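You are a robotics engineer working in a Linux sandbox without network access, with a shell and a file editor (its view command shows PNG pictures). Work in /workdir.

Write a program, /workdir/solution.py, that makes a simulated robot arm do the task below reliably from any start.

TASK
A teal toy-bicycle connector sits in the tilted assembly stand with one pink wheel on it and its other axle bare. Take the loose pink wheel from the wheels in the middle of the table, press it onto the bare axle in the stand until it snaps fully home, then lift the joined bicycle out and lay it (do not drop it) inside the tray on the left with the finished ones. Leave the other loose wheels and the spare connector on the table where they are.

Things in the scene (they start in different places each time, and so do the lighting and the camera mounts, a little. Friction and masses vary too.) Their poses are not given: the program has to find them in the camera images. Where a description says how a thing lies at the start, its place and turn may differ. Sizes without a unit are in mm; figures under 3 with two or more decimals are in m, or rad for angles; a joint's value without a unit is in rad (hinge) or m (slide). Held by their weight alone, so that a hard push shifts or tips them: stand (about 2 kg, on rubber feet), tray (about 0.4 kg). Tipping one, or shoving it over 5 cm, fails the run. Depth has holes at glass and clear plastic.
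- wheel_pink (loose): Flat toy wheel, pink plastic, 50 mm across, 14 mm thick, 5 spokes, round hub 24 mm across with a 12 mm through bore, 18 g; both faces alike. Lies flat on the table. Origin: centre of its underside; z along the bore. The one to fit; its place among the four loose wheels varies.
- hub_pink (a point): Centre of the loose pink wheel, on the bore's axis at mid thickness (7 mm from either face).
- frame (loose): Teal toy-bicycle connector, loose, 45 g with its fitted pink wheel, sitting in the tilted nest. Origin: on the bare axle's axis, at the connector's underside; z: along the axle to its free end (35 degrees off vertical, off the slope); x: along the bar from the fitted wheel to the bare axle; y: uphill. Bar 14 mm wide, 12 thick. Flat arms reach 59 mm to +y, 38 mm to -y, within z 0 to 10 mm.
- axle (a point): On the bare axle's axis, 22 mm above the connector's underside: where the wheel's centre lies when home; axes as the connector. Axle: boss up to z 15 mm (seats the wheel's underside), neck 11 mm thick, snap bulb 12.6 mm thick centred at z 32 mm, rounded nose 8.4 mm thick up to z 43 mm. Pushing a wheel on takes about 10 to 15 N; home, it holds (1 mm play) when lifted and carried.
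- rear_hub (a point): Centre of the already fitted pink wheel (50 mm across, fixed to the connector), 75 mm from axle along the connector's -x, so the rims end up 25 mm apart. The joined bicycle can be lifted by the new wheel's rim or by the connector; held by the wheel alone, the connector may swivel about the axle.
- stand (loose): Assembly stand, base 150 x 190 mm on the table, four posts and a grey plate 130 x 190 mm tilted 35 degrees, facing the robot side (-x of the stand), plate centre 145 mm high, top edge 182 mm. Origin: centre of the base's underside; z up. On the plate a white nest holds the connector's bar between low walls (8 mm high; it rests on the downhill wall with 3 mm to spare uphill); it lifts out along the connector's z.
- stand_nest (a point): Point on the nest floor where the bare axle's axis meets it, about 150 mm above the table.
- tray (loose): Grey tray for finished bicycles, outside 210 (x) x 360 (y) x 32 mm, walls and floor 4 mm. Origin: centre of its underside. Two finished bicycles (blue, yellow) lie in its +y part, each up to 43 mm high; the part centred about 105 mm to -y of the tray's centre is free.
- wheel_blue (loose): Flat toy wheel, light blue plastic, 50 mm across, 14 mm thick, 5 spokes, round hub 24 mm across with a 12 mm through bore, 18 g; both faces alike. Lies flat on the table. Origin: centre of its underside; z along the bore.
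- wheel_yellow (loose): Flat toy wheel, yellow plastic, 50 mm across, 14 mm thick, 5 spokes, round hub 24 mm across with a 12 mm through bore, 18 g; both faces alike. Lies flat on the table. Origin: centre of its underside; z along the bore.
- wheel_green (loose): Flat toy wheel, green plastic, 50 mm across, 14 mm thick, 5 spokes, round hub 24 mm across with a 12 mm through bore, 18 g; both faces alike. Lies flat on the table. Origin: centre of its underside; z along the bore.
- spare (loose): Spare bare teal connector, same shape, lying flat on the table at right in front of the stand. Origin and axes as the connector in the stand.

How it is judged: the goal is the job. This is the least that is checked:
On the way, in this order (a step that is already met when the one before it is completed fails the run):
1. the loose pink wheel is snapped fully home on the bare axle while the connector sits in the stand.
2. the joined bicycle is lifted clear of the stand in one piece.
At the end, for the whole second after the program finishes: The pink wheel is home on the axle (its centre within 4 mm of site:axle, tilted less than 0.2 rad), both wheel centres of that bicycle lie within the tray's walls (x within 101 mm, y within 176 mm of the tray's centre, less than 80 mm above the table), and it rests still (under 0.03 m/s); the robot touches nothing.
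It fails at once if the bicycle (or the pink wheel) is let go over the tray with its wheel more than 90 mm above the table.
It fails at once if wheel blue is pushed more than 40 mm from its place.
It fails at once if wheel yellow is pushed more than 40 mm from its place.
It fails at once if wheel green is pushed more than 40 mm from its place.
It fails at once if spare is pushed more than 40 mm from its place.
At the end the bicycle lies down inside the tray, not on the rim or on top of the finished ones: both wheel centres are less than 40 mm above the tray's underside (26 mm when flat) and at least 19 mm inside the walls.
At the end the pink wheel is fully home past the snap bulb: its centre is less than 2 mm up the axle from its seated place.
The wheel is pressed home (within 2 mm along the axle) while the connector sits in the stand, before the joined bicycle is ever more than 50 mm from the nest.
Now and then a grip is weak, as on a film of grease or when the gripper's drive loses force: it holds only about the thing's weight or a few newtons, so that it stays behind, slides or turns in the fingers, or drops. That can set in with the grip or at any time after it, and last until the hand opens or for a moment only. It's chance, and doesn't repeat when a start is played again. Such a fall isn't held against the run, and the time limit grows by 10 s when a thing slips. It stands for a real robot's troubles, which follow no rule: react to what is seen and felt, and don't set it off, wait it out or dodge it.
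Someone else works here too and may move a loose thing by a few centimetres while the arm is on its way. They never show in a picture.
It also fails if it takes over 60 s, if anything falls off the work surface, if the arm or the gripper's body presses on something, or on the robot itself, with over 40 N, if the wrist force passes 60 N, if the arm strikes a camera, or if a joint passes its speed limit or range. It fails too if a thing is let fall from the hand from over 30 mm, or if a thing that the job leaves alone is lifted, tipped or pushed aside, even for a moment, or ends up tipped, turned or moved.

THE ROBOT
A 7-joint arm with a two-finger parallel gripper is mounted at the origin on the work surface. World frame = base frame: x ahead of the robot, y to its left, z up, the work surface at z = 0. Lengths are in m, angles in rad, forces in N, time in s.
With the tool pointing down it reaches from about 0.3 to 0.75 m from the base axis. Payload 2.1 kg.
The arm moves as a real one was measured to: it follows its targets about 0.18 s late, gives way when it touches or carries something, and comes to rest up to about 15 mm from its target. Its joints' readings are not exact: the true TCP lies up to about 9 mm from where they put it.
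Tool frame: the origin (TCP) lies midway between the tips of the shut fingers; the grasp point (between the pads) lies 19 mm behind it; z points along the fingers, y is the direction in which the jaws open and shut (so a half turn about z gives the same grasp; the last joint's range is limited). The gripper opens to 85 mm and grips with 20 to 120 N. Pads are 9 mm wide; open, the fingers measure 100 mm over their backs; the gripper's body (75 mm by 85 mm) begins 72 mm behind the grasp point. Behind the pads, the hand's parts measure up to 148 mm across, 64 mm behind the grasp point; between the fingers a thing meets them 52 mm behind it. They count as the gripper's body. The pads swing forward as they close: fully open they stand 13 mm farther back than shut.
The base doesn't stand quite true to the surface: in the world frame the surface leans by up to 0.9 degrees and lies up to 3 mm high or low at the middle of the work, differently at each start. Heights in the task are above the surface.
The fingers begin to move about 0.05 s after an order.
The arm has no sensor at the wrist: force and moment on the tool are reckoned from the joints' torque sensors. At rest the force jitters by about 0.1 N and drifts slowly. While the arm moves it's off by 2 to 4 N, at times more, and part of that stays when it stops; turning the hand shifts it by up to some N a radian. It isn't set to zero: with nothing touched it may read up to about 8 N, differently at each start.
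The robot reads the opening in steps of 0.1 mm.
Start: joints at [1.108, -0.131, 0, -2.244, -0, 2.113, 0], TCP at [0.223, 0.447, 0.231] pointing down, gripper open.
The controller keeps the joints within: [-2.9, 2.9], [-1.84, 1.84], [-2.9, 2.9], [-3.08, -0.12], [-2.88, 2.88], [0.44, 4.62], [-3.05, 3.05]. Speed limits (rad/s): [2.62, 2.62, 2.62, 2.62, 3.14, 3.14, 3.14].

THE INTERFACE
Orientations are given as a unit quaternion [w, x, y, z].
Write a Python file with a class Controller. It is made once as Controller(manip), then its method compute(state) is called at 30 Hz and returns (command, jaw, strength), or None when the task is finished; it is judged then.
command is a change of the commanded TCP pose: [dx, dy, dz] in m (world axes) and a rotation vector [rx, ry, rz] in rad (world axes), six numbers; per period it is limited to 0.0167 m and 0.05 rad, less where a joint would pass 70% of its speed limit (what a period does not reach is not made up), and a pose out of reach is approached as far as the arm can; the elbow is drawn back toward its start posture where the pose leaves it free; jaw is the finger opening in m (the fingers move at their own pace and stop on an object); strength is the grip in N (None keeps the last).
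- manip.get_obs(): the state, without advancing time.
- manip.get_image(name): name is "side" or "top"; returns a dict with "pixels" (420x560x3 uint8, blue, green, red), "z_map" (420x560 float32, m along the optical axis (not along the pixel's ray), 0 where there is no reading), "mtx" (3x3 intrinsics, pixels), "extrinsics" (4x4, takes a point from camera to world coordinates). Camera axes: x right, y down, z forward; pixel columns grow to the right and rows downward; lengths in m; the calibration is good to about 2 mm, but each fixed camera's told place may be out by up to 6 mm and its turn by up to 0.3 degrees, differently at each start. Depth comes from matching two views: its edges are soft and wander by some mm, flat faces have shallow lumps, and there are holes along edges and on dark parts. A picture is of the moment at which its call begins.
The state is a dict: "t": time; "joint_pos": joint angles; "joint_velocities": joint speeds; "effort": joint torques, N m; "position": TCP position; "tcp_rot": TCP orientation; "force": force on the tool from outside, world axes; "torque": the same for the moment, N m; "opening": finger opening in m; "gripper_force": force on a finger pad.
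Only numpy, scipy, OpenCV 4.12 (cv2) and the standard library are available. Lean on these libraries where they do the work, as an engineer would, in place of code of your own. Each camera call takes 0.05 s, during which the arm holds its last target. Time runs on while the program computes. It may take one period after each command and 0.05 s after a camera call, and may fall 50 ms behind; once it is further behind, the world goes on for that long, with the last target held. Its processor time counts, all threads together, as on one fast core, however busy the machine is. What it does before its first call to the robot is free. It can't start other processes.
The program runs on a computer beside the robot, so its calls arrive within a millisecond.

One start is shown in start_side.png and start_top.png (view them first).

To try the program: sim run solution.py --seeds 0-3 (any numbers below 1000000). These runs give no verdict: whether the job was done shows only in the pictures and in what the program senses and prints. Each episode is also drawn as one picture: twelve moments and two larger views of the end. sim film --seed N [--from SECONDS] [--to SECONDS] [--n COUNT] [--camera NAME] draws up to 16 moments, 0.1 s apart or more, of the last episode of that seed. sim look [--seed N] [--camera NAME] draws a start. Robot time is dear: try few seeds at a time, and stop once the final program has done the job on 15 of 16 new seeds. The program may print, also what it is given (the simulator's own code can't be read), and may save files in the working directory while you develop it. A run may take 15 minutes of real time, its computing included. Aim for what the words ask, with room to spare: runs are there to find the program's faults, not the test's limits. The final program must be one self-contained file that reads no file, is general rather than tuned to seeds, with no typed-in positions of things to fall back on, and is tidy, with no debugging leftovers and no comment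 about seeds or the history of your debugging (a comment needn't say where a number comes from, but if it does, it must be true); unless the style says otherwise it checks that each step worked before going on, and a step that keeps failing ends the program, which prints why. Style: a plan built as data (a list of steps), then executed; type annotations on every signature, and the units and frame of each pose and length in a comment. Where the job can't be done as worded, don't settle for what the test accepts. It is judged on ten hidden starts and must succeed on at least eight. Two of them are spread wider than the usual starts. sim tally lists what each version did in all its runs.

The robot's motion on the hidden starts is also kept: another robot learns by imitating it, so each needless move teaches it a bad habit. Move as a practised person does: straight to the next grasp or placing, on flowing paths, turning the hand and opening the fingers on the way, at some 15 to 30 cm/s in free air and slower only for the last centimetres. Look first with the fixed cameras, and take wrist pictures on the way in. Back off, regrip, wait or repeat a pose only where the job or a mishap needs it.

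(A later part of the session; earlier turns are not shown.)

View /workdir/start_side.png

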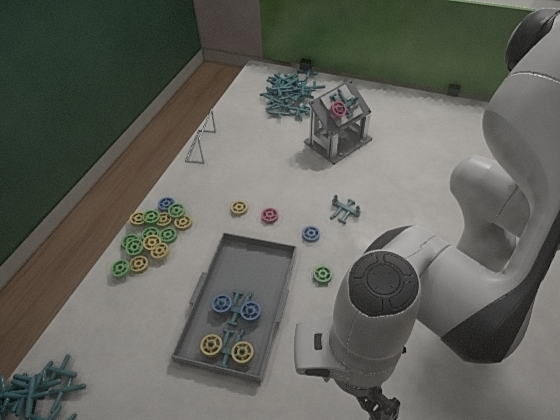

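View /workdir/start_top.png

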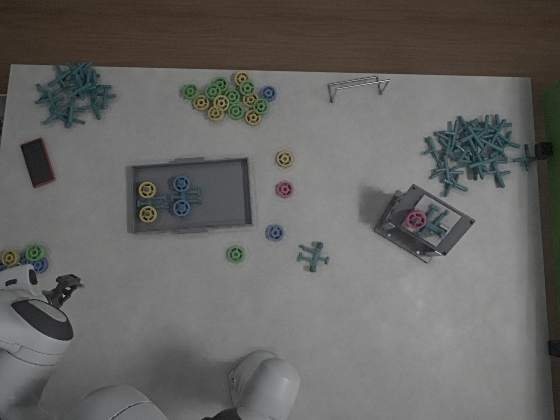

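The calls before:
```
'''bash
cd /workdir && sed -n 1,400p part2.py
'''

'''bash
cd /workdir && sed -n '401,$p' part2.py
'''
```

```text


# ---------------------------------------------------------------- the robot

CAMERAS = ("top", "side")
LINKS = [(0, 0.333, 0), (0, 0, -1), (0, 0.316, 1), (0.0825, 0, 1), (-0.0825, 0.384, -1), (0, 0, 1),
         (0.088, 0, 1)]  # modified Denavit-Hartenberg a (m), d (m) and twist (quarter turns)
FLANGE_REACH, TCP_REACH = 0.107, 0.2984  # m along the last joint's axis
# The arm's stiffness and friction, fitted to its measured motion:
JOINT_STIFFNESS = np.array([34, 25, 42, 21, 30, 21, 8.5])  # N m/rad
FLANGE_STIFFNESS = np.array([365] * 3 + [16] * 3)  # N/m and N m/rad
JOINT_FRICTION = np.array([0.52, 1.0, 0.46, 1.06, 0.84, 0.41, 0.49])  # N m


def arm_jacobian(joints: Array, reach: float) -> Array:
    """Velocity and turning rate, per joint speed, of the point this far (m) along the last joint's axis."""
    frames = [Pose(np.zeros(3), np.eye(3))]
    for (a, d, twist), angle in zip(LINKS, joints):
        twisted = turn(twist * np.pi / 2 * X)
        frames.append(frames[-1] @ Pose(a * X + d * twisted[:, 2], twisted @ turn(angle * Z)))
    axes = np.array([frame.axes[:, 2] for frame in frames[1:]])
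    levers = frames[-1](reach * Z) - np.array([frame.origin for frame in frames[1:]])
    return np.vstack([np.cross(axes, levers).T, axes.T])


class Robot:
    """Leads the tool to a goal pose and takes pictures, all in the table frame.

    The arm is soft and its joints stick, so it misses its targets.  They are therefore shifted by
    what friction is expected to take, and by PID feedback on how the arm differs from an ideal one
    that only lags.
    """

    LAG = 0.06  # s, each of the ideal arm's three stages
    GAIN_P, GAIN_I, GAIN_D = 1.0, 4.0, 0.1  # 1, 1/s, s
    ACCELERATION = 0.6  # m/s^2
    TURN_RATE = 1.1  # rad/s
    BUMP = 22.0  # N; more than this in free air is a collision

    def __init__(self, manip: Any) -> None:
        self.manip = manip
        self.table = Pose(np.zeros(3), np.eye(3))  # world frame
        self.camera_fix = dict.fromkeys(CAMERAS, self.table)  # from each camera's told frame to the table frame
        self.bias = np.zeros(3)  # m, from the TCP as the joints give it to the TCP as the cameras see it
        self.jaw = 85 * MM
        self.time = 0.0
        self.forces: deque[Array] = deque(maxlen=15)
        self.soft = np.zeros((3, 3))  # projects onto the directions in which the arm may give way
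        self.velocity = np.zeros(3)  # m/s, of the goal
        self.integral = np.zeros(6)  # m and rad
        self.sticking = np.zeros(6)  # m and rad

    def start(self) -> None:
        """Find the table frame, which each camera sees a little differently, and take over the arm at rest."""
        planes = {name: table_plane(self.look(name)) for name in CAMERAS}
        self.table = plane_frame(np.mean(list(planes.values()), axis=0))
        self.camera_fix = {name: plane_frame(plane).inverse() for name, plane in planes.items()}
        self.sense(self.manip.get_obs())
        self.home = self.goal = self.sent = self.aim = self.reading
        self.ideal = [self.reading] * 3
        self.free_force = self.force

    def sense(self, state: dict[str, Any]) -> None:
        self.dt, self.time = min(state["t"] - self.time, 0.15), state["t"]
        self.reading = self.read_tool(state)
        self.joints, self.joint_speeds = state["joint_pos"], state["joint_velocities"]
        self.opening = state["opening"]
        self.force = state["force"] @ self.table.axes
        self.forces.append(self.force)

    def read_tool(self, state: dict[str, Any]) -> Pose:
        axes = Rotation.from_quat(state["tcp_rot"], scalar_first=True).as_matrix()
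        return self.table.inverse() @ Pose(state["position"], axes)

    @property
    def tool(self) -> Pose:
        """The best estimate of where the tool is."""
        return self.reading.moved(self.bias)

    @property
    def tool_velocity(self) -> Array:
        """m/s, as measured."""
        return arm_jacobian(self.joints, TCP_REACH)[:3] @ self.joint_speeds

    @property
    def steady_force(self) -> Array:
        """What the force (N) has read of late, to tell a new contact from the sensor's offset."""
        return np.median(self.forces, axis=0)

    @property
    def lasting_force(self) -> Array:
        """The force (N) without the spike of a short knock."""
        return np.median(list(self.forces)[-3:], axis=0)

    def check_force(self, limit: float) -> None:
        """Stop pushing if the force has grown past a limit (N)."""
        if length(self.lasting_force - self.free_force) > limit:
            self.ease_off()
            raise Mishap("the arm met too much resistance")

    def look(self, name: str) -> View:
        state = self.manip.get_obs()
        image = self.manip.get_image(name)
        camera = Pose(image["extrinsics"][:3, 3], image["extrinsics"][:3, :3])
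        return View(image["pixels"], image["z_map"], image["mtx"], self.camera_fix[name] @ camera,
                    self.read_tool(state), state["opening"])

    def command(self) -> Array:
        """This period's change of the commanded pose (m and rad, world axes)."""
        for _ in range(4):
            blend, lead = 1 - np.exp(-self.dt / 4 / self.LAG), self.aim
            for stage, pose in enumerate(self.ideal):
                self.ideal[stage] = lead = nudged(pose, blend * difference(pose, lead))
        next_rate, ideal_rate = (difference(self.ideal[i + 1], self.ideal[i]) / self.LAG for i in (0, 1))
        jacobian, flange = (arm_jacobian(self.joints, reach) for reach in (TCP_REACH, FLANGE_REACH))
        rate = jacobian @ self.joint_speeds
        error, rate_error = difference(self.reading, self.ideal[2]), ideal_rate - rate
        error[:3] -= self.soft @ error[:3]
        rate_error[:3] -= self.soft @ rate_error[:3]

        wanted = self.joint_speeds + np.linalg.pinv(jacobian) @ (next_rate + 3 * error - rate)  # rad/s
        stiffness = np.diag(JOINT_STIFFNESS) + flange.T * FLANGE_STIFFNESS @ flange
        friction = 0.8 * JOINT_FRICTION * np.tanh(wanted / 0.015)
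        self.sticking += 0.6 * (jacobian @ np.linalg.solve(stiffness, friction) - self.sticking)
        care = 1 / (1 + length(ideal_rate[:3]) / 0.15)  # feedback is milder at speed
        touching = length(self.force - self.free_force) > 12
        self.integral += (not touching) * care * self.GAIN_I * min(self.dt, 0.07) * error
        shift = self.sticking + self.integral + care * (self.GAIN_P * error + self.GAIN_D * rate_error)

        change = difference(self.sent, nudged(self.goal.moved(-self.bias), shift))
        change = np.r_[capped(change[:3], 0.0166), capped(change[3:], 0.049)]
        self.sent = nudged(self.sent, change)
        self.aim = nudged(self.sent, -shift)
        return (change.reshape(2, 3) @ self.table.axes.T).ravel()

    def ease_off(self) -> None:
        """Stop pushing: take the place where the tool is as the goal."""
        self.goal = Pose(self.tool.origin, self.goal.axes)
        self.aim = self.goal.moved(-self.bias)
        self.ideal = [self.aim] * 3
        self.velocity = np.zeros(3)

    def wait(self, duration: float) -> Motion:
        end = self.time + duration
        self.velocity = np.zeros(3)
        while self.time < end:
            yield

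    def advance(self, velocity: Array) -> None:
        """Move the goal on by one period at a velocity (m/s)."""
        self.velocity = velocity
        self.goal = self.goal.moved(velocity * self.dt)

    def sweep(self, via: Sequence[Array], end: Pose, speed: float, end_speed: float = 0.0,
              turning: tuple[float, float] = (0.0, 0.9)) -> Iterator[float]:
        """Flow to a pose on a Bezier curve with control points via (m), yielding the distance (m) left.

        Speeds are in m/s; turning gives the shares of the way between which the hand turns.
        """
        self.soft = np.zeros((3, 3))
        start, pace = self.goal, length(self.velocity)
        onward = [start.origin + 0.25 * self.velocity] if pace > 0.06 else []
        controls = np.array([start.origin, *onward, *via, end.origin])
        curve = BPoly(controls[:, None], [0, 1])(np.linspace(0, 1, 80))
        travelled = np.r_[0, np.cumsum(np.linalg.norm(np.diff(curve, axis=0), axis=1))]
        total, twist = max(travelled[-1], MM), turn_between(start.axes, end.axes)
        speed = min(speed, self.TURN_RATE * total * np.ptp(turning) / (1.5 * length(twist) + 1e-6))
        done = 0.0
        while done < total:
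            if done > 0.04:
                self.check_force(self.BUMP)
            gain = self.ACCELERATION * self.dt
            braking = np.sqrt(end_speed ** 2 + self.ACCELERATION * (total - done))
            pace = np.clip(min(speed, braking), pace - 2 * gain, pace + gain)
            done = min(done + pace * self.dt, total)
            share = np.interp(done / total, turning, (0, 1))
            place = np.array([np.interp(done, travelled, values) for values in curve.T])
            self.velocity = (place - self.goal.origin) / max(self.dt, 1e-3)
            self.goal = Pose(place, turn(twist * share ** 2 * (3 - 2 * share)) @ start.axes)
            yield total - done
        self.velocity = capped(self.velocity, end_speed)


# ---------------------------------------------------------------- the job

LEAN = np.radians(28)  # of the hand from the held wheel's bore
GRIP_AXES = turn(-LEAN * Y) @ turn(np.pi * X)
GRIP = Pose(1.5 * MM * Z + 8 * MM * GRIP_AXES[:, 2], GRIP_AXES)  # the tool, in the frame of the wheel it holds
OPEN = 70 * MM  # jaw opening around a wheel
HAND_BOXES = np.array([  # tool frame, open around a wheel: least and greatest x, |y|, z in mm
    [(-5, 35, -60), (5, 43, -4)], [(-14, 0, -135), (14, 70, -50)],
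    [(-45, 0, -200), (45, 45, -91)], [(-65, 0, -400), (90, 90, -190)]]) * MM
STRENGTH = 80.0  # N
TRAVEL_SPEED = 0.28  # m/s
CREEP_SPEED = 0.035  # m/s
LINE_UP = ON_NOSE + 30 * MM  # connector z of the wheel's centre where the slow approach begins
HARDEST_PRESS = 21.0  # N; the stand may slide at about this
FREE_SPOT = np.array([0, -102, 0]) * MM  # tray frame
BICYCLE_MIDDLE = np.array([-37.5, 7, 0]) * MM  # connector frame
FORCE_LIMIT = 32.0  # N, at which any step stops
TRIES = 4


def spun(wheel: Pose, angle: float) -> Pose:
    """A wheel's frame turned about its bore (rad)."""
    return Pose(wheel.origin, wheel.axes @ turn(angle * Z))


def clearances(tool: Pose, points: Array) -> Array:
    """Distance (m) from the open hand to each of some points."""
    local = tool.inverse()(points)
    local[:, 1] = np.abs(local[:, 1])
    outside = np.maximum(HAND_BOXES[:, 0] - local[:, None], local[:, None] - HAND_BOXES[:, 1]).clip(min=0)
    return np.linalg.norm(outside, axis=2).min(axis=1)


def openness(wheel: Pose, view: View) -> float:
    """Angle (rad) between the hand that holds a wheel and a camera's line of sight to it."""
    sight = wheel.origin - view.camera.origin
    return float(np.arccos((wheel @ GRIP).axes[:, 2] @ sight / length(sight)))


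def raised(point: Array, height: float) -> Array:
    """A point lifted to at least a height (m)."""
    return np.r_[point[:2], max(point[2], height)]


@dataclass(frozen=True)
class Step:
    name: str
    run: Callable[[], Motion]
    time_limit: float = 8.0  # s


class Job:
    """What is known about the scene, the steps of the job, and the plans made of them."""

    connector: Pose  # where it sits in the stand
    tray: Pose
    wheel: Pose  # the wheel to take hold of; x is where the fingers will point
    first_views: dict[str, View]
    spin: float  # rad, of the held wheel's frame about the axle
    swivel: float  # rad, of the carried connector about the held wheel's bore

    def __init__(self, robot: Robot) -> None:
        self.robot = robot
        self.grip = GRIP  # the tool in the held wheel's frame
        self.obstacles = np.zeros((0, 3))  # m
        self.on_axle = False  # the wheel is threaded on the axle in the stand
        self.joined = False  # it has been pressed home
        self.in_tray = False  # the bicycle has been seen lying in the tray
        self.aloft = False  # opening the hand would let something fall
        self.last_look = 0.0  # s
        self.range_fixes = 0  # pictures on this reach that gave the hand's distance from the camera

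    # ---- plans

    def plan(self) -> list[Step]:
        """The steps that are left, given what is known."""
        if self.in_tray:
            return []
        steps = []
        if not self.aloft:
            steps += [Step("reach for the wheel", self.reach), Step("grasp the wheel", self.grasp)]
        if not self.joined and not self.on_axle:
            steps += [Step("carry the wheel to the axle", self.carry_to_axle),
                      Step("line the wheel up", self.line_up)]
        if not self.joined:
            steps += [Step("press the wheel home", self.press_home)]
        return steps + [Step("lift the bicycle out", self.lift_out),
                        Step("carry the bicycle to the tray", self.carry_to_tray),
                        Step("lay the bicycle down", self.lay_down),
                        Step("let go", self.let_go),
                        Step("find the parts", self.find_parts)]

    def recovery(self, failed: Step, failures: int) -> list[Step]:
        """The steps that lead from a failed step to a known state, from which to plan again."""
        let_go, find_parts = Step("let go", self.let_go), Step("find the parts", self.find_parts)
        self.aloft = self.aloft and self.holding
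        if failed.run == self.survey:
            return [failed]
        if failed.run == self.find_parts:
            return [Step("stand back", self.stand_back), find_parts]
        if not self.aloft:
            return [let_go, Step("let things settle", self.settle), find_parts]
        if failures >= 2 and not self.joined:
            return [Step("put the wheel back", self.put_back), let_go, find_parts]
        return [Step("back off", self.back_off)]

    # ---- the hand

    @property
    def held(self) -> Pose:
        """The pose of the wheel in the hand."""
        return self.robot.tool @ self.grip.inverse()

    @property
    def holding(self) -> bool:
        return 40 * MM < self.robot.opening < 54 * MM

    def check_grip(self) -> None:
        if not self.holding:
            raise Mishap("the wheel is not between the fingers")

    def carrying(self, motion: Iterator[Any]) -> Motion:
        """A motion during which the wheel must stay in the hand."""
        for _ in motion:
            yield
            self.check_grip()

    def hand_in(self, view: View) -> Solid:
        """The parts of the gripper that may hide a wheel between the fingers in a picture."""
        opening = max(view.opening, 2 * WHEEL_RADIUS)
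        tool = view.tool.moved(self.robot.bias)
        near_pad = hand_pads(opening)[int(tool.inverse()(view.camera.origin)[1] > 0)]
        return tool.place([near_pad, *hand_links(opening)])

    def cruise_height(self, end: Array) -> float:
        """The height (m) for a path's control points, so that the way to a point (m) is clear."""
        line = np.linspace(self.robot.goal.origin, end, 20)[:, :2]
        if length(line[-1] - line[0]) < 0.08:
            return 0.0
        stand = self.connector(BICYCLE_MIDDLE)[:2]
        return 0.3 if np.linalg.norm(line - stand, axis=1).min() < 0.15 else 0.15

    # ---- looking

    def look_due(self, interval: float) -> bool:
        """Whether this long (s) has passed since the last look on the move."""
        due = self.robot.time - self.last_look > interval
        if due:
            self.last_look = self.robot.time
        return due

    def survey(self) -> Motion:
        """Locate everything, and shift the cameras so that they agree on the connector's place."""
        robot = self.robot
        robot.start()
        yield
        views, poses = {name: robot.look(name) for name in CAMERAS}, {}
        for name, view in views.items():
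            fitted = nearest_fitted_wheel(view)
            if fitted:
                poses[name] = fit_connector(view, guess_connector(view, fitted), [])
        if not poses:
            raise Mishap("no pink wheel is to be seen in the stand")
        self.connector = mean_nest_pose(list(poses.values()))
        for name, pose in poses.items():
            shift = self.connector(BICYCLE_MIDDLE) - pose(BICYCLE_MIDDLE)
            robot.camera_fix[name] = robot.camera_fix[name].moved(shift)
            views[name] = replace(views[name], camera=views[name].camera.moved(shift))
        self.first_views = views
        tray = find_tray(views["top"]) or find_tray(views["side"])
        if tray is None:
            raise Mishap("the tray is not to be seen")
        self.tray = tray
        self.take_stock(views)

    def find_parts(self) -> Motion:
        self.take_stock({name: self.robot.look(name) for name in CAMERAS})
        yield

    def take_stock(self, views: dict[str, View]) -> None:
        """Tell from the pink wheels how far the job has come and which wheel to take hold of."""
        self.update_obstacles(views["top"])
        self.follow_tray(views["top"])
        groups = group_blobs(list(views.values()))
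        if self.joined:
            self.take_stock_of_bicycle(groups)
        else:
            self.follow_stand(list(views.values()), [])
            self.take_stock_of_wheel(groups)
        place = self.connector.inverse()(self.wheel.origin)
        self.on_axle = length(place[:2]) < 12 * MM and place[2] < ON_NOSE + 5 * MM
        if self.on_axle:
            self.wheel = Pose(self.wheel.origin, self.connector.axes)
        self.obstacles = self.obstacles[np.linalg.norm(self.obstacles - self.wheel.origin, axis=1) > 36 * MM]

    def take_stock_of_wheel(self, groups: list[BlobGroup]) -> None:
        fitted = self.connector(FITTED_WHEEL.origin)
        loose = [group for group in groups if length(group[0][1].centre - fitted) > 0.025]
        if not loose:
            raise Mishap("the loose pink wheel is not to be seen")
        self.wheel = self.locate_wheel(loose[0])
        if self.wheel.origin[2] < WHEEL_THICKNESS:
            self.resting_place = self.wheel

    def take_stock_of_bicycle(self, groups: list[BlobGroup]) -> None:
        if len(groups) < 2:
            raise Mishap("the bicycle's two wheels are not to be seen")
        wheels = [self.locate_wheel(group) for group in groups[:2]]
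        if abs(length(wheels[0].origin - wheels[1].origin) - WHEELBASE) > 15 * MM:
            self.joined = False
            raise Mishap("the bicycle has come apart")
        places = self.tray.inverse()(np.array([wheel.origin for wheel in wheels]))
        self.in_tray = bool(np.all(np.abs(places[:, :2]) < TRAY_HALF - 22 * MM) and np.all(places[:, 2] < 35 * MM))
        self.wheel = min(wheels, key=lambda wheel: length(wheel.origin - self.held.origin))

    def locate_wheel(self, group: BlobGroup) -> Pose:
        """The pose of a wheel that lies anywhere, on the table, in the tray or on the stand."""
```

```text
        centre = np.mean([blob.centre for _, blob in group], axis=0)
        guess = Pose(centre, self.connector.axes if centre[2] > 0.09 else np.eye(3))
        for _ in range(2):
            guess = guess @ fit_wheel([Sighting(view, guess, self.hand_in(view)) for view, _ in group],
                                      (0.01, 0.01, 0.005, 0.15, 0.15))
        floor = TRAY_FLOOR * np.all(np.abs(self.tray.inverse()(guess.origin)[:2]) < TRAY_HALF)
        if not self.joined and guess.origin[2] < floor + WHEEL_THICKNESS:  # it lies flat
            view, blob = group[0]
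            return Pose(view.on_plane(blob.pixel, (floor + WHEEL_THICKNESS / 2) * Z, Z), np.eye(3))
        return guess

    def update_obstacles(self, view: View) -> None:
        """Take the obstacles from a picture, and keep the known ones that the arm hides in it."""
        seen = obstacle_points(view)
        seen = seen[clearances(view.tool.moved(self.robot.bias), seen) > 0.04]
        columns, rows = np.clip(view.project(self.obstacles), 0, np.array(view.depth.shape[::-1]) - 1).astype(int).T
        hidden = view.depth[rows, columns] < view.camera.inverse()(self.obstacles)[:, 2] - 0.05
        self.obstacles = np.vstack([seen, self.obstacles[hidden]])

    def follow_stand(self, views: Sequence[View], held: Solid) -> bool:
        """Locate the connector again if its fitted wheel is no longer where it was; return whether so."""
        fitted = self.connector @ FITTED_WHEEL
        guesses = []
        for view in views:
            blob = nearest_fitted_wheel(view, fitted.origin)
            if blob:
                guesses.append((view, view.on_plane(blob.pixel, fitted.origin, Z) - fitted.origin))
        if not guesses or min(length(shift) for _, shift in guesses) < 3.5 * MM:
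            return False
        self.connector = mean_nest_pose([fit_connector(view, self.connector.moved(shift), self.hand_in(view) + held)
                                         for view, shift in guesses])
        return True

    def follow_tray(self, view: View) -> None:
        """Take the tray's pose from a picture if that shows it to have been moved."""
        tray = find_tray(view)
        if tray and length(tray(FREE_SPOT) - self.tray(FREE_SPOT)) > 12 * MM:
            self.tray = tray

    def look_at_hand(self, name: str) -> View:
        """Take a picture, and correct the arm's readings by where it shows the gripper."""
        robot = self.robot
        view = robot.look(name)
        across = hand_shift(view, view.tool.moved(robot.bias), self.first_views[name])
        if across is not None:
            along = hand_range(view, view.tool.moved(robot.bias + across))
            robot.bias = robot.bias + 0.8 * across + (0 if along is None else 0.5 * along)
            self.range_fixes += along is not None
        return view

    def watch_wheel(self) -> float:
        """Find the hand and the wheel it reaches for again; return how far (m) that has moved."""
        for name in reversed(CAMERAS):
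            view = self.look_at_hand(name)
            blob = nearest_blob(view, self.wheel.origin, 0.04 if self.joined or self.on_axle else 0.1)
            if blob:
                guess = Pose(view.on_plane(blob.pixel, self.wheel.origin, self.wheel.axes[:, 2]), self.wheel.axes)
                found = guess @ fit_wheel([Sighting(view, guess, self.hand_in(view))], (0.01, 0.01, 0, 0, 0))
                moved, self.wheel = length(found.origin - self.wheel.origin), found
                return moved
        return 0.0

    def watch_held_wheel(self) -> bool:
        """Correct the arm's readings by where the cameras see the held wheel; return whether the stand moved."""
        robot = self.robot
        views = [robot.look(name) for name in CAMERAS]
        stand_moved = self.follow_stand(views, self.held.place(WHEEL))
        sightings = []
        for name, view in zip(CAMERAS, views):
            wheel = view.tool.moved(robot.bias) @ self.grip.inverse()
            if nearest_blob(view, wheel.origin, 25 * MM):
                sightings.append(Sighting(view, wheel, self.hand_in(view), self.first_views[name]))
        if not sightings:
            raise Mishap("the held wheel is not to be seen")
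        offset = fit_wheel(sightings, (5 * MM, 5 * MM, 4 * MM, 0, 0))
        robot.bias = robot.bias + sightings[0].wheel.axes @ offset.origin
        return stand_moved

    def watch_bicycle(self) -> None:
        """See how the carried connector has swivelled, and whether the tray is still in its place."""
        robot = self.robot
        for name in reversed(CAMERAS):
            view = self.look_at_hand(name)
            self.follow_tray(view)
            wheel = view.tool.moved(robot.bias) @ self.grip.inverse()
            for blob in view.blobs:
                place = wheel.inverse()(view.on_plane(blob.pixel, wheel.origin, wheel.axes[:, 2]))
                if abs(length(place) - WHEELBASE) < 20 * MM and length(blob.centre - wheel.origin) < 0.1:
                    self.swivel = heading(-place)
                    return
            if nearest_blob(view, self.connector(FITTED_WHEEL.origin), 15 * MM):
                self.joined = self.on_axle = False
                raise Mishap("the wheel came off and the connector stayed in the stand")
        raise Mishap("the bicycle's other wheel is not to be seen")

    # ---- taking hold

    def choose_grasp(self) -> Pose:
        """The wheel's frame, turned so that the hand has room and the side camera sees the fingers."""
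        if self.on_axle:
            return spun(Pose(self.wheel.origin, self.connector.axes), self.choose_spin())
        wheel = Pose(self.wheel.origin, tip_towards(self.wheel.axes[:, 2]))
        local = wheel.inverse()(self.obstacles)
        near = self.obstacles[(np.linalg.norm(local, axis=1) < 0.3) & (local[:, 2] > 0)]

        def merit(angle: float) -> float:
            room = clearances(spun(wheel, angle) @ GRIP, near).min(initial=12 * MM)
            view = min(openness(spun(wheel, angle), self.first_views["side"]), 0.8)
            return room + 15 * MM * view - 4 * MM * abs(angle - np.radians(75))

        return spun(wheel, max(heading(wheel.origin) + np.radians(np.arange(-50, 141, 10)), key=merit))

    def reach(self) -> Motion:
        """Bring the open hand to just above the wheel, heading there anew whenever that is moved."""
        robot = self.robot
        robot.jaw, self.grip = OPEN, GRIP
        moved = True
        while moved:
            self.wheel = self.choose_grasp()
            start, normal = robot.goal.origin, self.wheel.axes[:, 2]
            above = (self.wheel @ GRIP).moved(25 * MM * normal)
            cruise = self.cruise_height(above.origin)
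            via = [raised(start, cruise)] if start[2] < cruise else []
            via += [raised(above.origin + 0.02 * normal, max(cruise, start[2]))]
            moved = False
            for left in robot.sweep(via, above, TRAVEL_SPEED, 1.5 * CREEP_SPEED, (0, 0.85)):
                yield
                if left < 0.12 and self.look_due(0.25) and self.watch_wheel() > 8 * MM:
                    moved = True
                    break

    def grasp(self) -> Motion:
        """Lower the fingers around the wheel and close them."""
        robot = self.robot
        normal = self.wheel.axes[:, 2]
        height, rest = (robot.goal.origin - (self.wheel @ GRIP).origin) @ normal, robot.steady_force
        while True:
            grasp = self.wheel @ GRIP
            miss = robot.tool.origin - grasp.origin
            if miss @ normal > 15 * MM:
                rest = robot.steady_force
            if length(miss) < 2.5 * MM:
                break
            if (robot.force - rest) @ normal > 7:
                robot.ease_off()
                if miss @ normal > 5 * MM:
                    raise Mishap("a finger came down on something")
                robot.goal = robot.goal.moved(5 * MM * normal)
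                break
            height = max(height - np.clip(5 * height, 0.02, 1.5 * CREEP_SPEED) * robot.dt, 0.0)
            robot.goal = grasp.moved(height * normal)
            yield
            if miss @ normal > 15 * MM and self.look_due(0.25) and self.watch_wheel() > 8 * MM:
                raise Mishap("the wheel has been moved")
        robot.jaw = 0.0
        yield from robot.wait(0.3)
        self.check_grip()
        self.aloft = not self.on_axle or self.joined

    # ---- fitting the wheel

    def over_axle(self, height: float) -> Pose:
        """The tool's pose that holds the wheel on the axle's line with its centre at a connector z (m)."""
        return spun(self.connector @ Pose(height * Z, np.eye(3)), self.spin) @ self.grip

    def choose_spin(self) -> float:
        """The hand's turn (rad) about the axle that hides the wheel least from the cameras."""
        def merit(angle: float) -> float:
            angles = [openness(spun(self.connector, angle), view) for view in self.first_views.values()]
            return min(*angles, 0.7) + 0.2 * max(angles) - 0.15 * abs(angle - np.pi)
        return max(np.pi + np.radians(np.arange(-40, 41, 10)), key=merit)

    def carry_to_axle(self) -> Motion:
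        robot = self.robot
        self.spin = self.choose_spin()
        start, before = robot.goal.origin, self.over_axle(LINE_UP)
        if length(before.origin - start) > 0.08:
            via = [raised(start + 0.04 * self.held.axes[:, 2], 0.22), before.origin + 0.07 * self.connector.axes[:, 2]]
        else:
            via = [start + 0.03 * self.connector.axes[:, 2]] if self.held_place()[2] < ON_NOSE else []
        yield from self.carrying(robot.sweep(via, before, TRAVEL_SPEED, CREEP_SPEED, (0.08, 0.9)))

    def held_place(self) -> Array:
        """The held wheel's centre (m) in the connector frame."""
        return self.connector.inverse()(self.held.origin)

    def line_up(self) -> Motion:
        """Creep towards the axle's nose while the cameras bring the bore onto the axle's line."""
        robot = self.robot
        height, looks = LINE_UP, 0
        while True:
            place = self.held_place()
            lined_up = looks >= 2 and length(place[:2]) < 1.2 * MM
            if lined_up and place[2] < ON_NOSE + 10 * MM:
                return
            floor = ON_NOSE + (0 if lined_up else 4 * MM)
            height -= np.clip(4 * (height - floor), 0, CREEP_SPEED) * robot.dt
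            robot.goal = self.over_axle(height)
            yield
            self.check_grip()
            if looks < 2 and self.look_due(0.4):
                looks += 1
                if self.watch_held_wheel():
                    height, looks, robot.velocity = LINE_UP, 0, np.zeros(3)
                    yield from self.carrying(robot.sweep([], self.over_axle(height), TRAVEL_SPEED / 2))

    def press_home(self) -> Motion:
        """Push along the axle, giving way sideways, until the wheel has passed the bulb and stops on the boss."""
        robot = self.robot
        axis = self.connector.axes[:, 2]
        if self.on_axle:
            self.watch_held_wheel()
        rest, drag = robot.steady_force, 0.0
        try:
            while True:
                height, force = self.held_place()[2], robot.lasting_force - rest
                push = force @ axis
                sideways = force - push * axis
                threaded = height < ON_BULB + 3 * MM
                self.aloft = self.aloft and not threaded
                if height > SEAT + 5 * MM:
                    drag = max(drag, push)
                elif push > np.clip(drag + 3, 10, 15) and abs(robot.tool_velocity @ axis) < 6 * MM:
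                    break
                if push > HARDEST_PRESS:
                    break
                if push > 9 and not threaded:
                    raise Mishap("the wheel's face met the axle's nose")
                if height < SEAT - 8 * MM:
                    raise Mishap("the wheel slid in the fingers")
                robot.soft = np.eye(3) if threaded else np.outer(axis, axis)
                robot.advance(-CREEP_SPEED * axis + 2 * MM * (sideways - capped(sideways, 1.5)))
                yield
                self.check_grip()
        finally:
            robot.ease_off()
        yield from robot.wait(0.05)
        self.watch_held_wheel()
        robot.ease_off()
        if self.held_place()[2] > SEAT + 3 * MM:
            raise Mishap("the wheel stopped short of home")
        self.on_axle = self.joined = self.aloft = True

    # ---- delivering the bicycle

    def lift_out(self) -> Motion:
        """Draw the bicycle out along its axles, level it, and head for the tray."""
        robot = self.robot
        start, normal = robot.goal.origin, self.held.axes[:, 2]
        above = Pose(self.tray(FREE_SPOT) + 0.1 * Z, turn(np.radians(70) * Z)) @ self.grip
        cruise = max(self.cruise_height(above.origin) - 0.05, 0.12)
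        via = [start + 0.09 * normal, raised(start + 0.13 * normal, cruise), raised(above.origin, cruise)]
        total = None
        for left in robot.sweep(via, above, TRAVEL_SPEED, 0.0, (0.05, 0.62)):
            yield
            self.check_grip()
            total = total or left
            if left < 0.36 * total:
                break
        self.watch_bicycle()

    def laid_pose(self) -> Pose:
        """The held wheel's frame with the bicycle lying across the tray's free part, for little turn of the hand."""
        now = heading((self.robot.goal @ self.grip.inverse()).axes[:, 0])
        across = heading(self.tray.axes[:, 0])

        def cost(yaw: float) -> float:
            return max(abs(wrap(yaw + self.swivel - across, np.pi)), 0.2) + 0.3 * abs(yaw - now)

        yaw = min(np.radians(np.arange(30, 121, 2)), key=cost)
        middle = turn((yaw + self.swivel) * Z) @ BICYCLE_MIDDLE
        return Pose(self.tray(FREE_SPOT) - middle + (TRAY_FLOOR + SEAT) * Z, turn(yaw * Z))

    def carry_to_tray(self) -> Motion:
        robot = self.robot
        moved = True
        while moved:
            self.spot = self.laid_pose()
            above = (self.spot @ self.grip).moved(0.035 * Z)
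            via = [raised(above.origin, (above.origin[2] + 0.02 + robot.goal.origin[2]) / 2)]
            yield from self.carrying(robot.sweep(via, above, TRAVEL_SPEED, 2 * CREEP_SPEED))
            self.watch_bicycle()
            middle = spun(self.spot, self.swivel)(BICYCLE_MIDDLE) - self.tray(FREE_SPOT)
            moved = length(middle[:2]) > 10 * MM

    def lower(self, wheel: Pose) -> Motion:
        """Lower what is held until it touches down, with the wheel expected at a pose."""
        robot = self.robot
        rest = robot.steady_force
        while True:
            height = self.held.origin[2] - wheel.origin[2]
            if height > 10 * MM:
                rest = robot.steady_force
            if (robot.force - rest)[2] > (3.5 if height < 10 * MM else 7) or height < -8 * MM:
                break
            robot.soft = np.outer(Z, Z) * (height < 10 * MM)
            robot.advance(-Z * np.clip(4 * (robot.goal.origin[2] - (wheel @ self.grip).origin[2]),
                                       CREEP_SPEED / 2, 2 * CREEP_SPEED))
            yield
            self.check_grip()
        robot.ease_off()
        if height > 12 * MM:
            raise Mishap("it came down on something")
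        self.aloft = False

    def lay_down(self) -> Motion:
        yield from self.lower(self.spot)

    def let_go(self) -> Motion:
        robot = self.robot
        robot.jaw = OPEN
        yield from robot.wait(0.25) if self.holding else ()
        clear = robot.goal.moved(0.07 * self.held.axes[:, 2] + 0.15 * robot.velocity)
        for _ in robot.sweep([], clear, TRAVEL_SPEED / 2):
            yield

    # ---- after a mishap

    def settle(self) -> Motion:
        yield from self.robot.wait(0.4)

    def back_off(self) -> Motion:
        robot = self.robot
        yield from self.carrying(robot.sweep([], robot.goal.moved(0.025 * self.held.axes[:, 2]), TRAVEL_SPEED / 2))

    def put_back(self) -> Motion:
        """Lay a wheel that sits badly in the hand where it was found, to take it again."""
        robot = self.robot
        self.wheel = self.resting_place
        wheel = self.choose_grasp()
        above = (wheel @ GRIP).moved(0.04 * Z)
        via = [robot.goal.origin + 0.1 * self.connector.axes[:, 2], raised(above.origin, 0.25)]
        yield from self.carrying(robot.sweep(via, above, TRAVEL_SPEED, CREEP_SPEED))
        yield from self.lower(wheel.moved(0.008 * Z))

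    def stand_back(self) -> Motion:
        """Go to the start pose, where the arm hides nothing."""
        robot = self.robot
        for _ in robot.sweep([raised(robot.goal.origin, 0.3)], robot.home, TRAVEL_SPEED):
            yield
        yield from robot.wait(0.3)


class Controller:
    """Works through the job's plan, and plans again after a mishap."""

    def __init__(self, manip: Any) -> None:
        self.robot = Robot(manip)
        self.job = Job(self.robot)
        self.step = Step("survey the scene", self.job.survey)
        self.program = self.execute()

    def execute(self) -> Motion:
        steps, failures = deque([self.step]), Counter()
        while steps:
            self.step = step = steps.popleft()
            deadline = self.robot.time + step.time_limit
            try:
                for _ in step.run():
                    yield
                    if self.robot.time > deadline - step.time_limit + 0.5:
                        self.robot.check_force(FORCE_LIMIT)
                    if self.robot.time > deadline:
                        raise Mishap("it took too long")
            except Mishap as mishap:
                failures[step.name] += 1
                print(f"{self.robot.time:.1f} s, could not {step.name}: {mishap}")
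                if failures[step.name] >= TRIES:
                    print(f"Giving up after {TRIES} tries.")
                    return
                steps = deque(self.job.recovery(step, failures[step.name]))
            steps = steps or deque(self.job.plan())
        print(f"{self.robot.time:.1f} s, the bicycle lies in the tray.")

    def compute(self, state: dict[str, Any]) -> tuple[Array, float, float] | None:
        self.robot.sense(state)
        try:
            next(self.program)
        except StopIteration:
            return None
        return self.robot.command(), self.robot.jaw, STRENGTH
```

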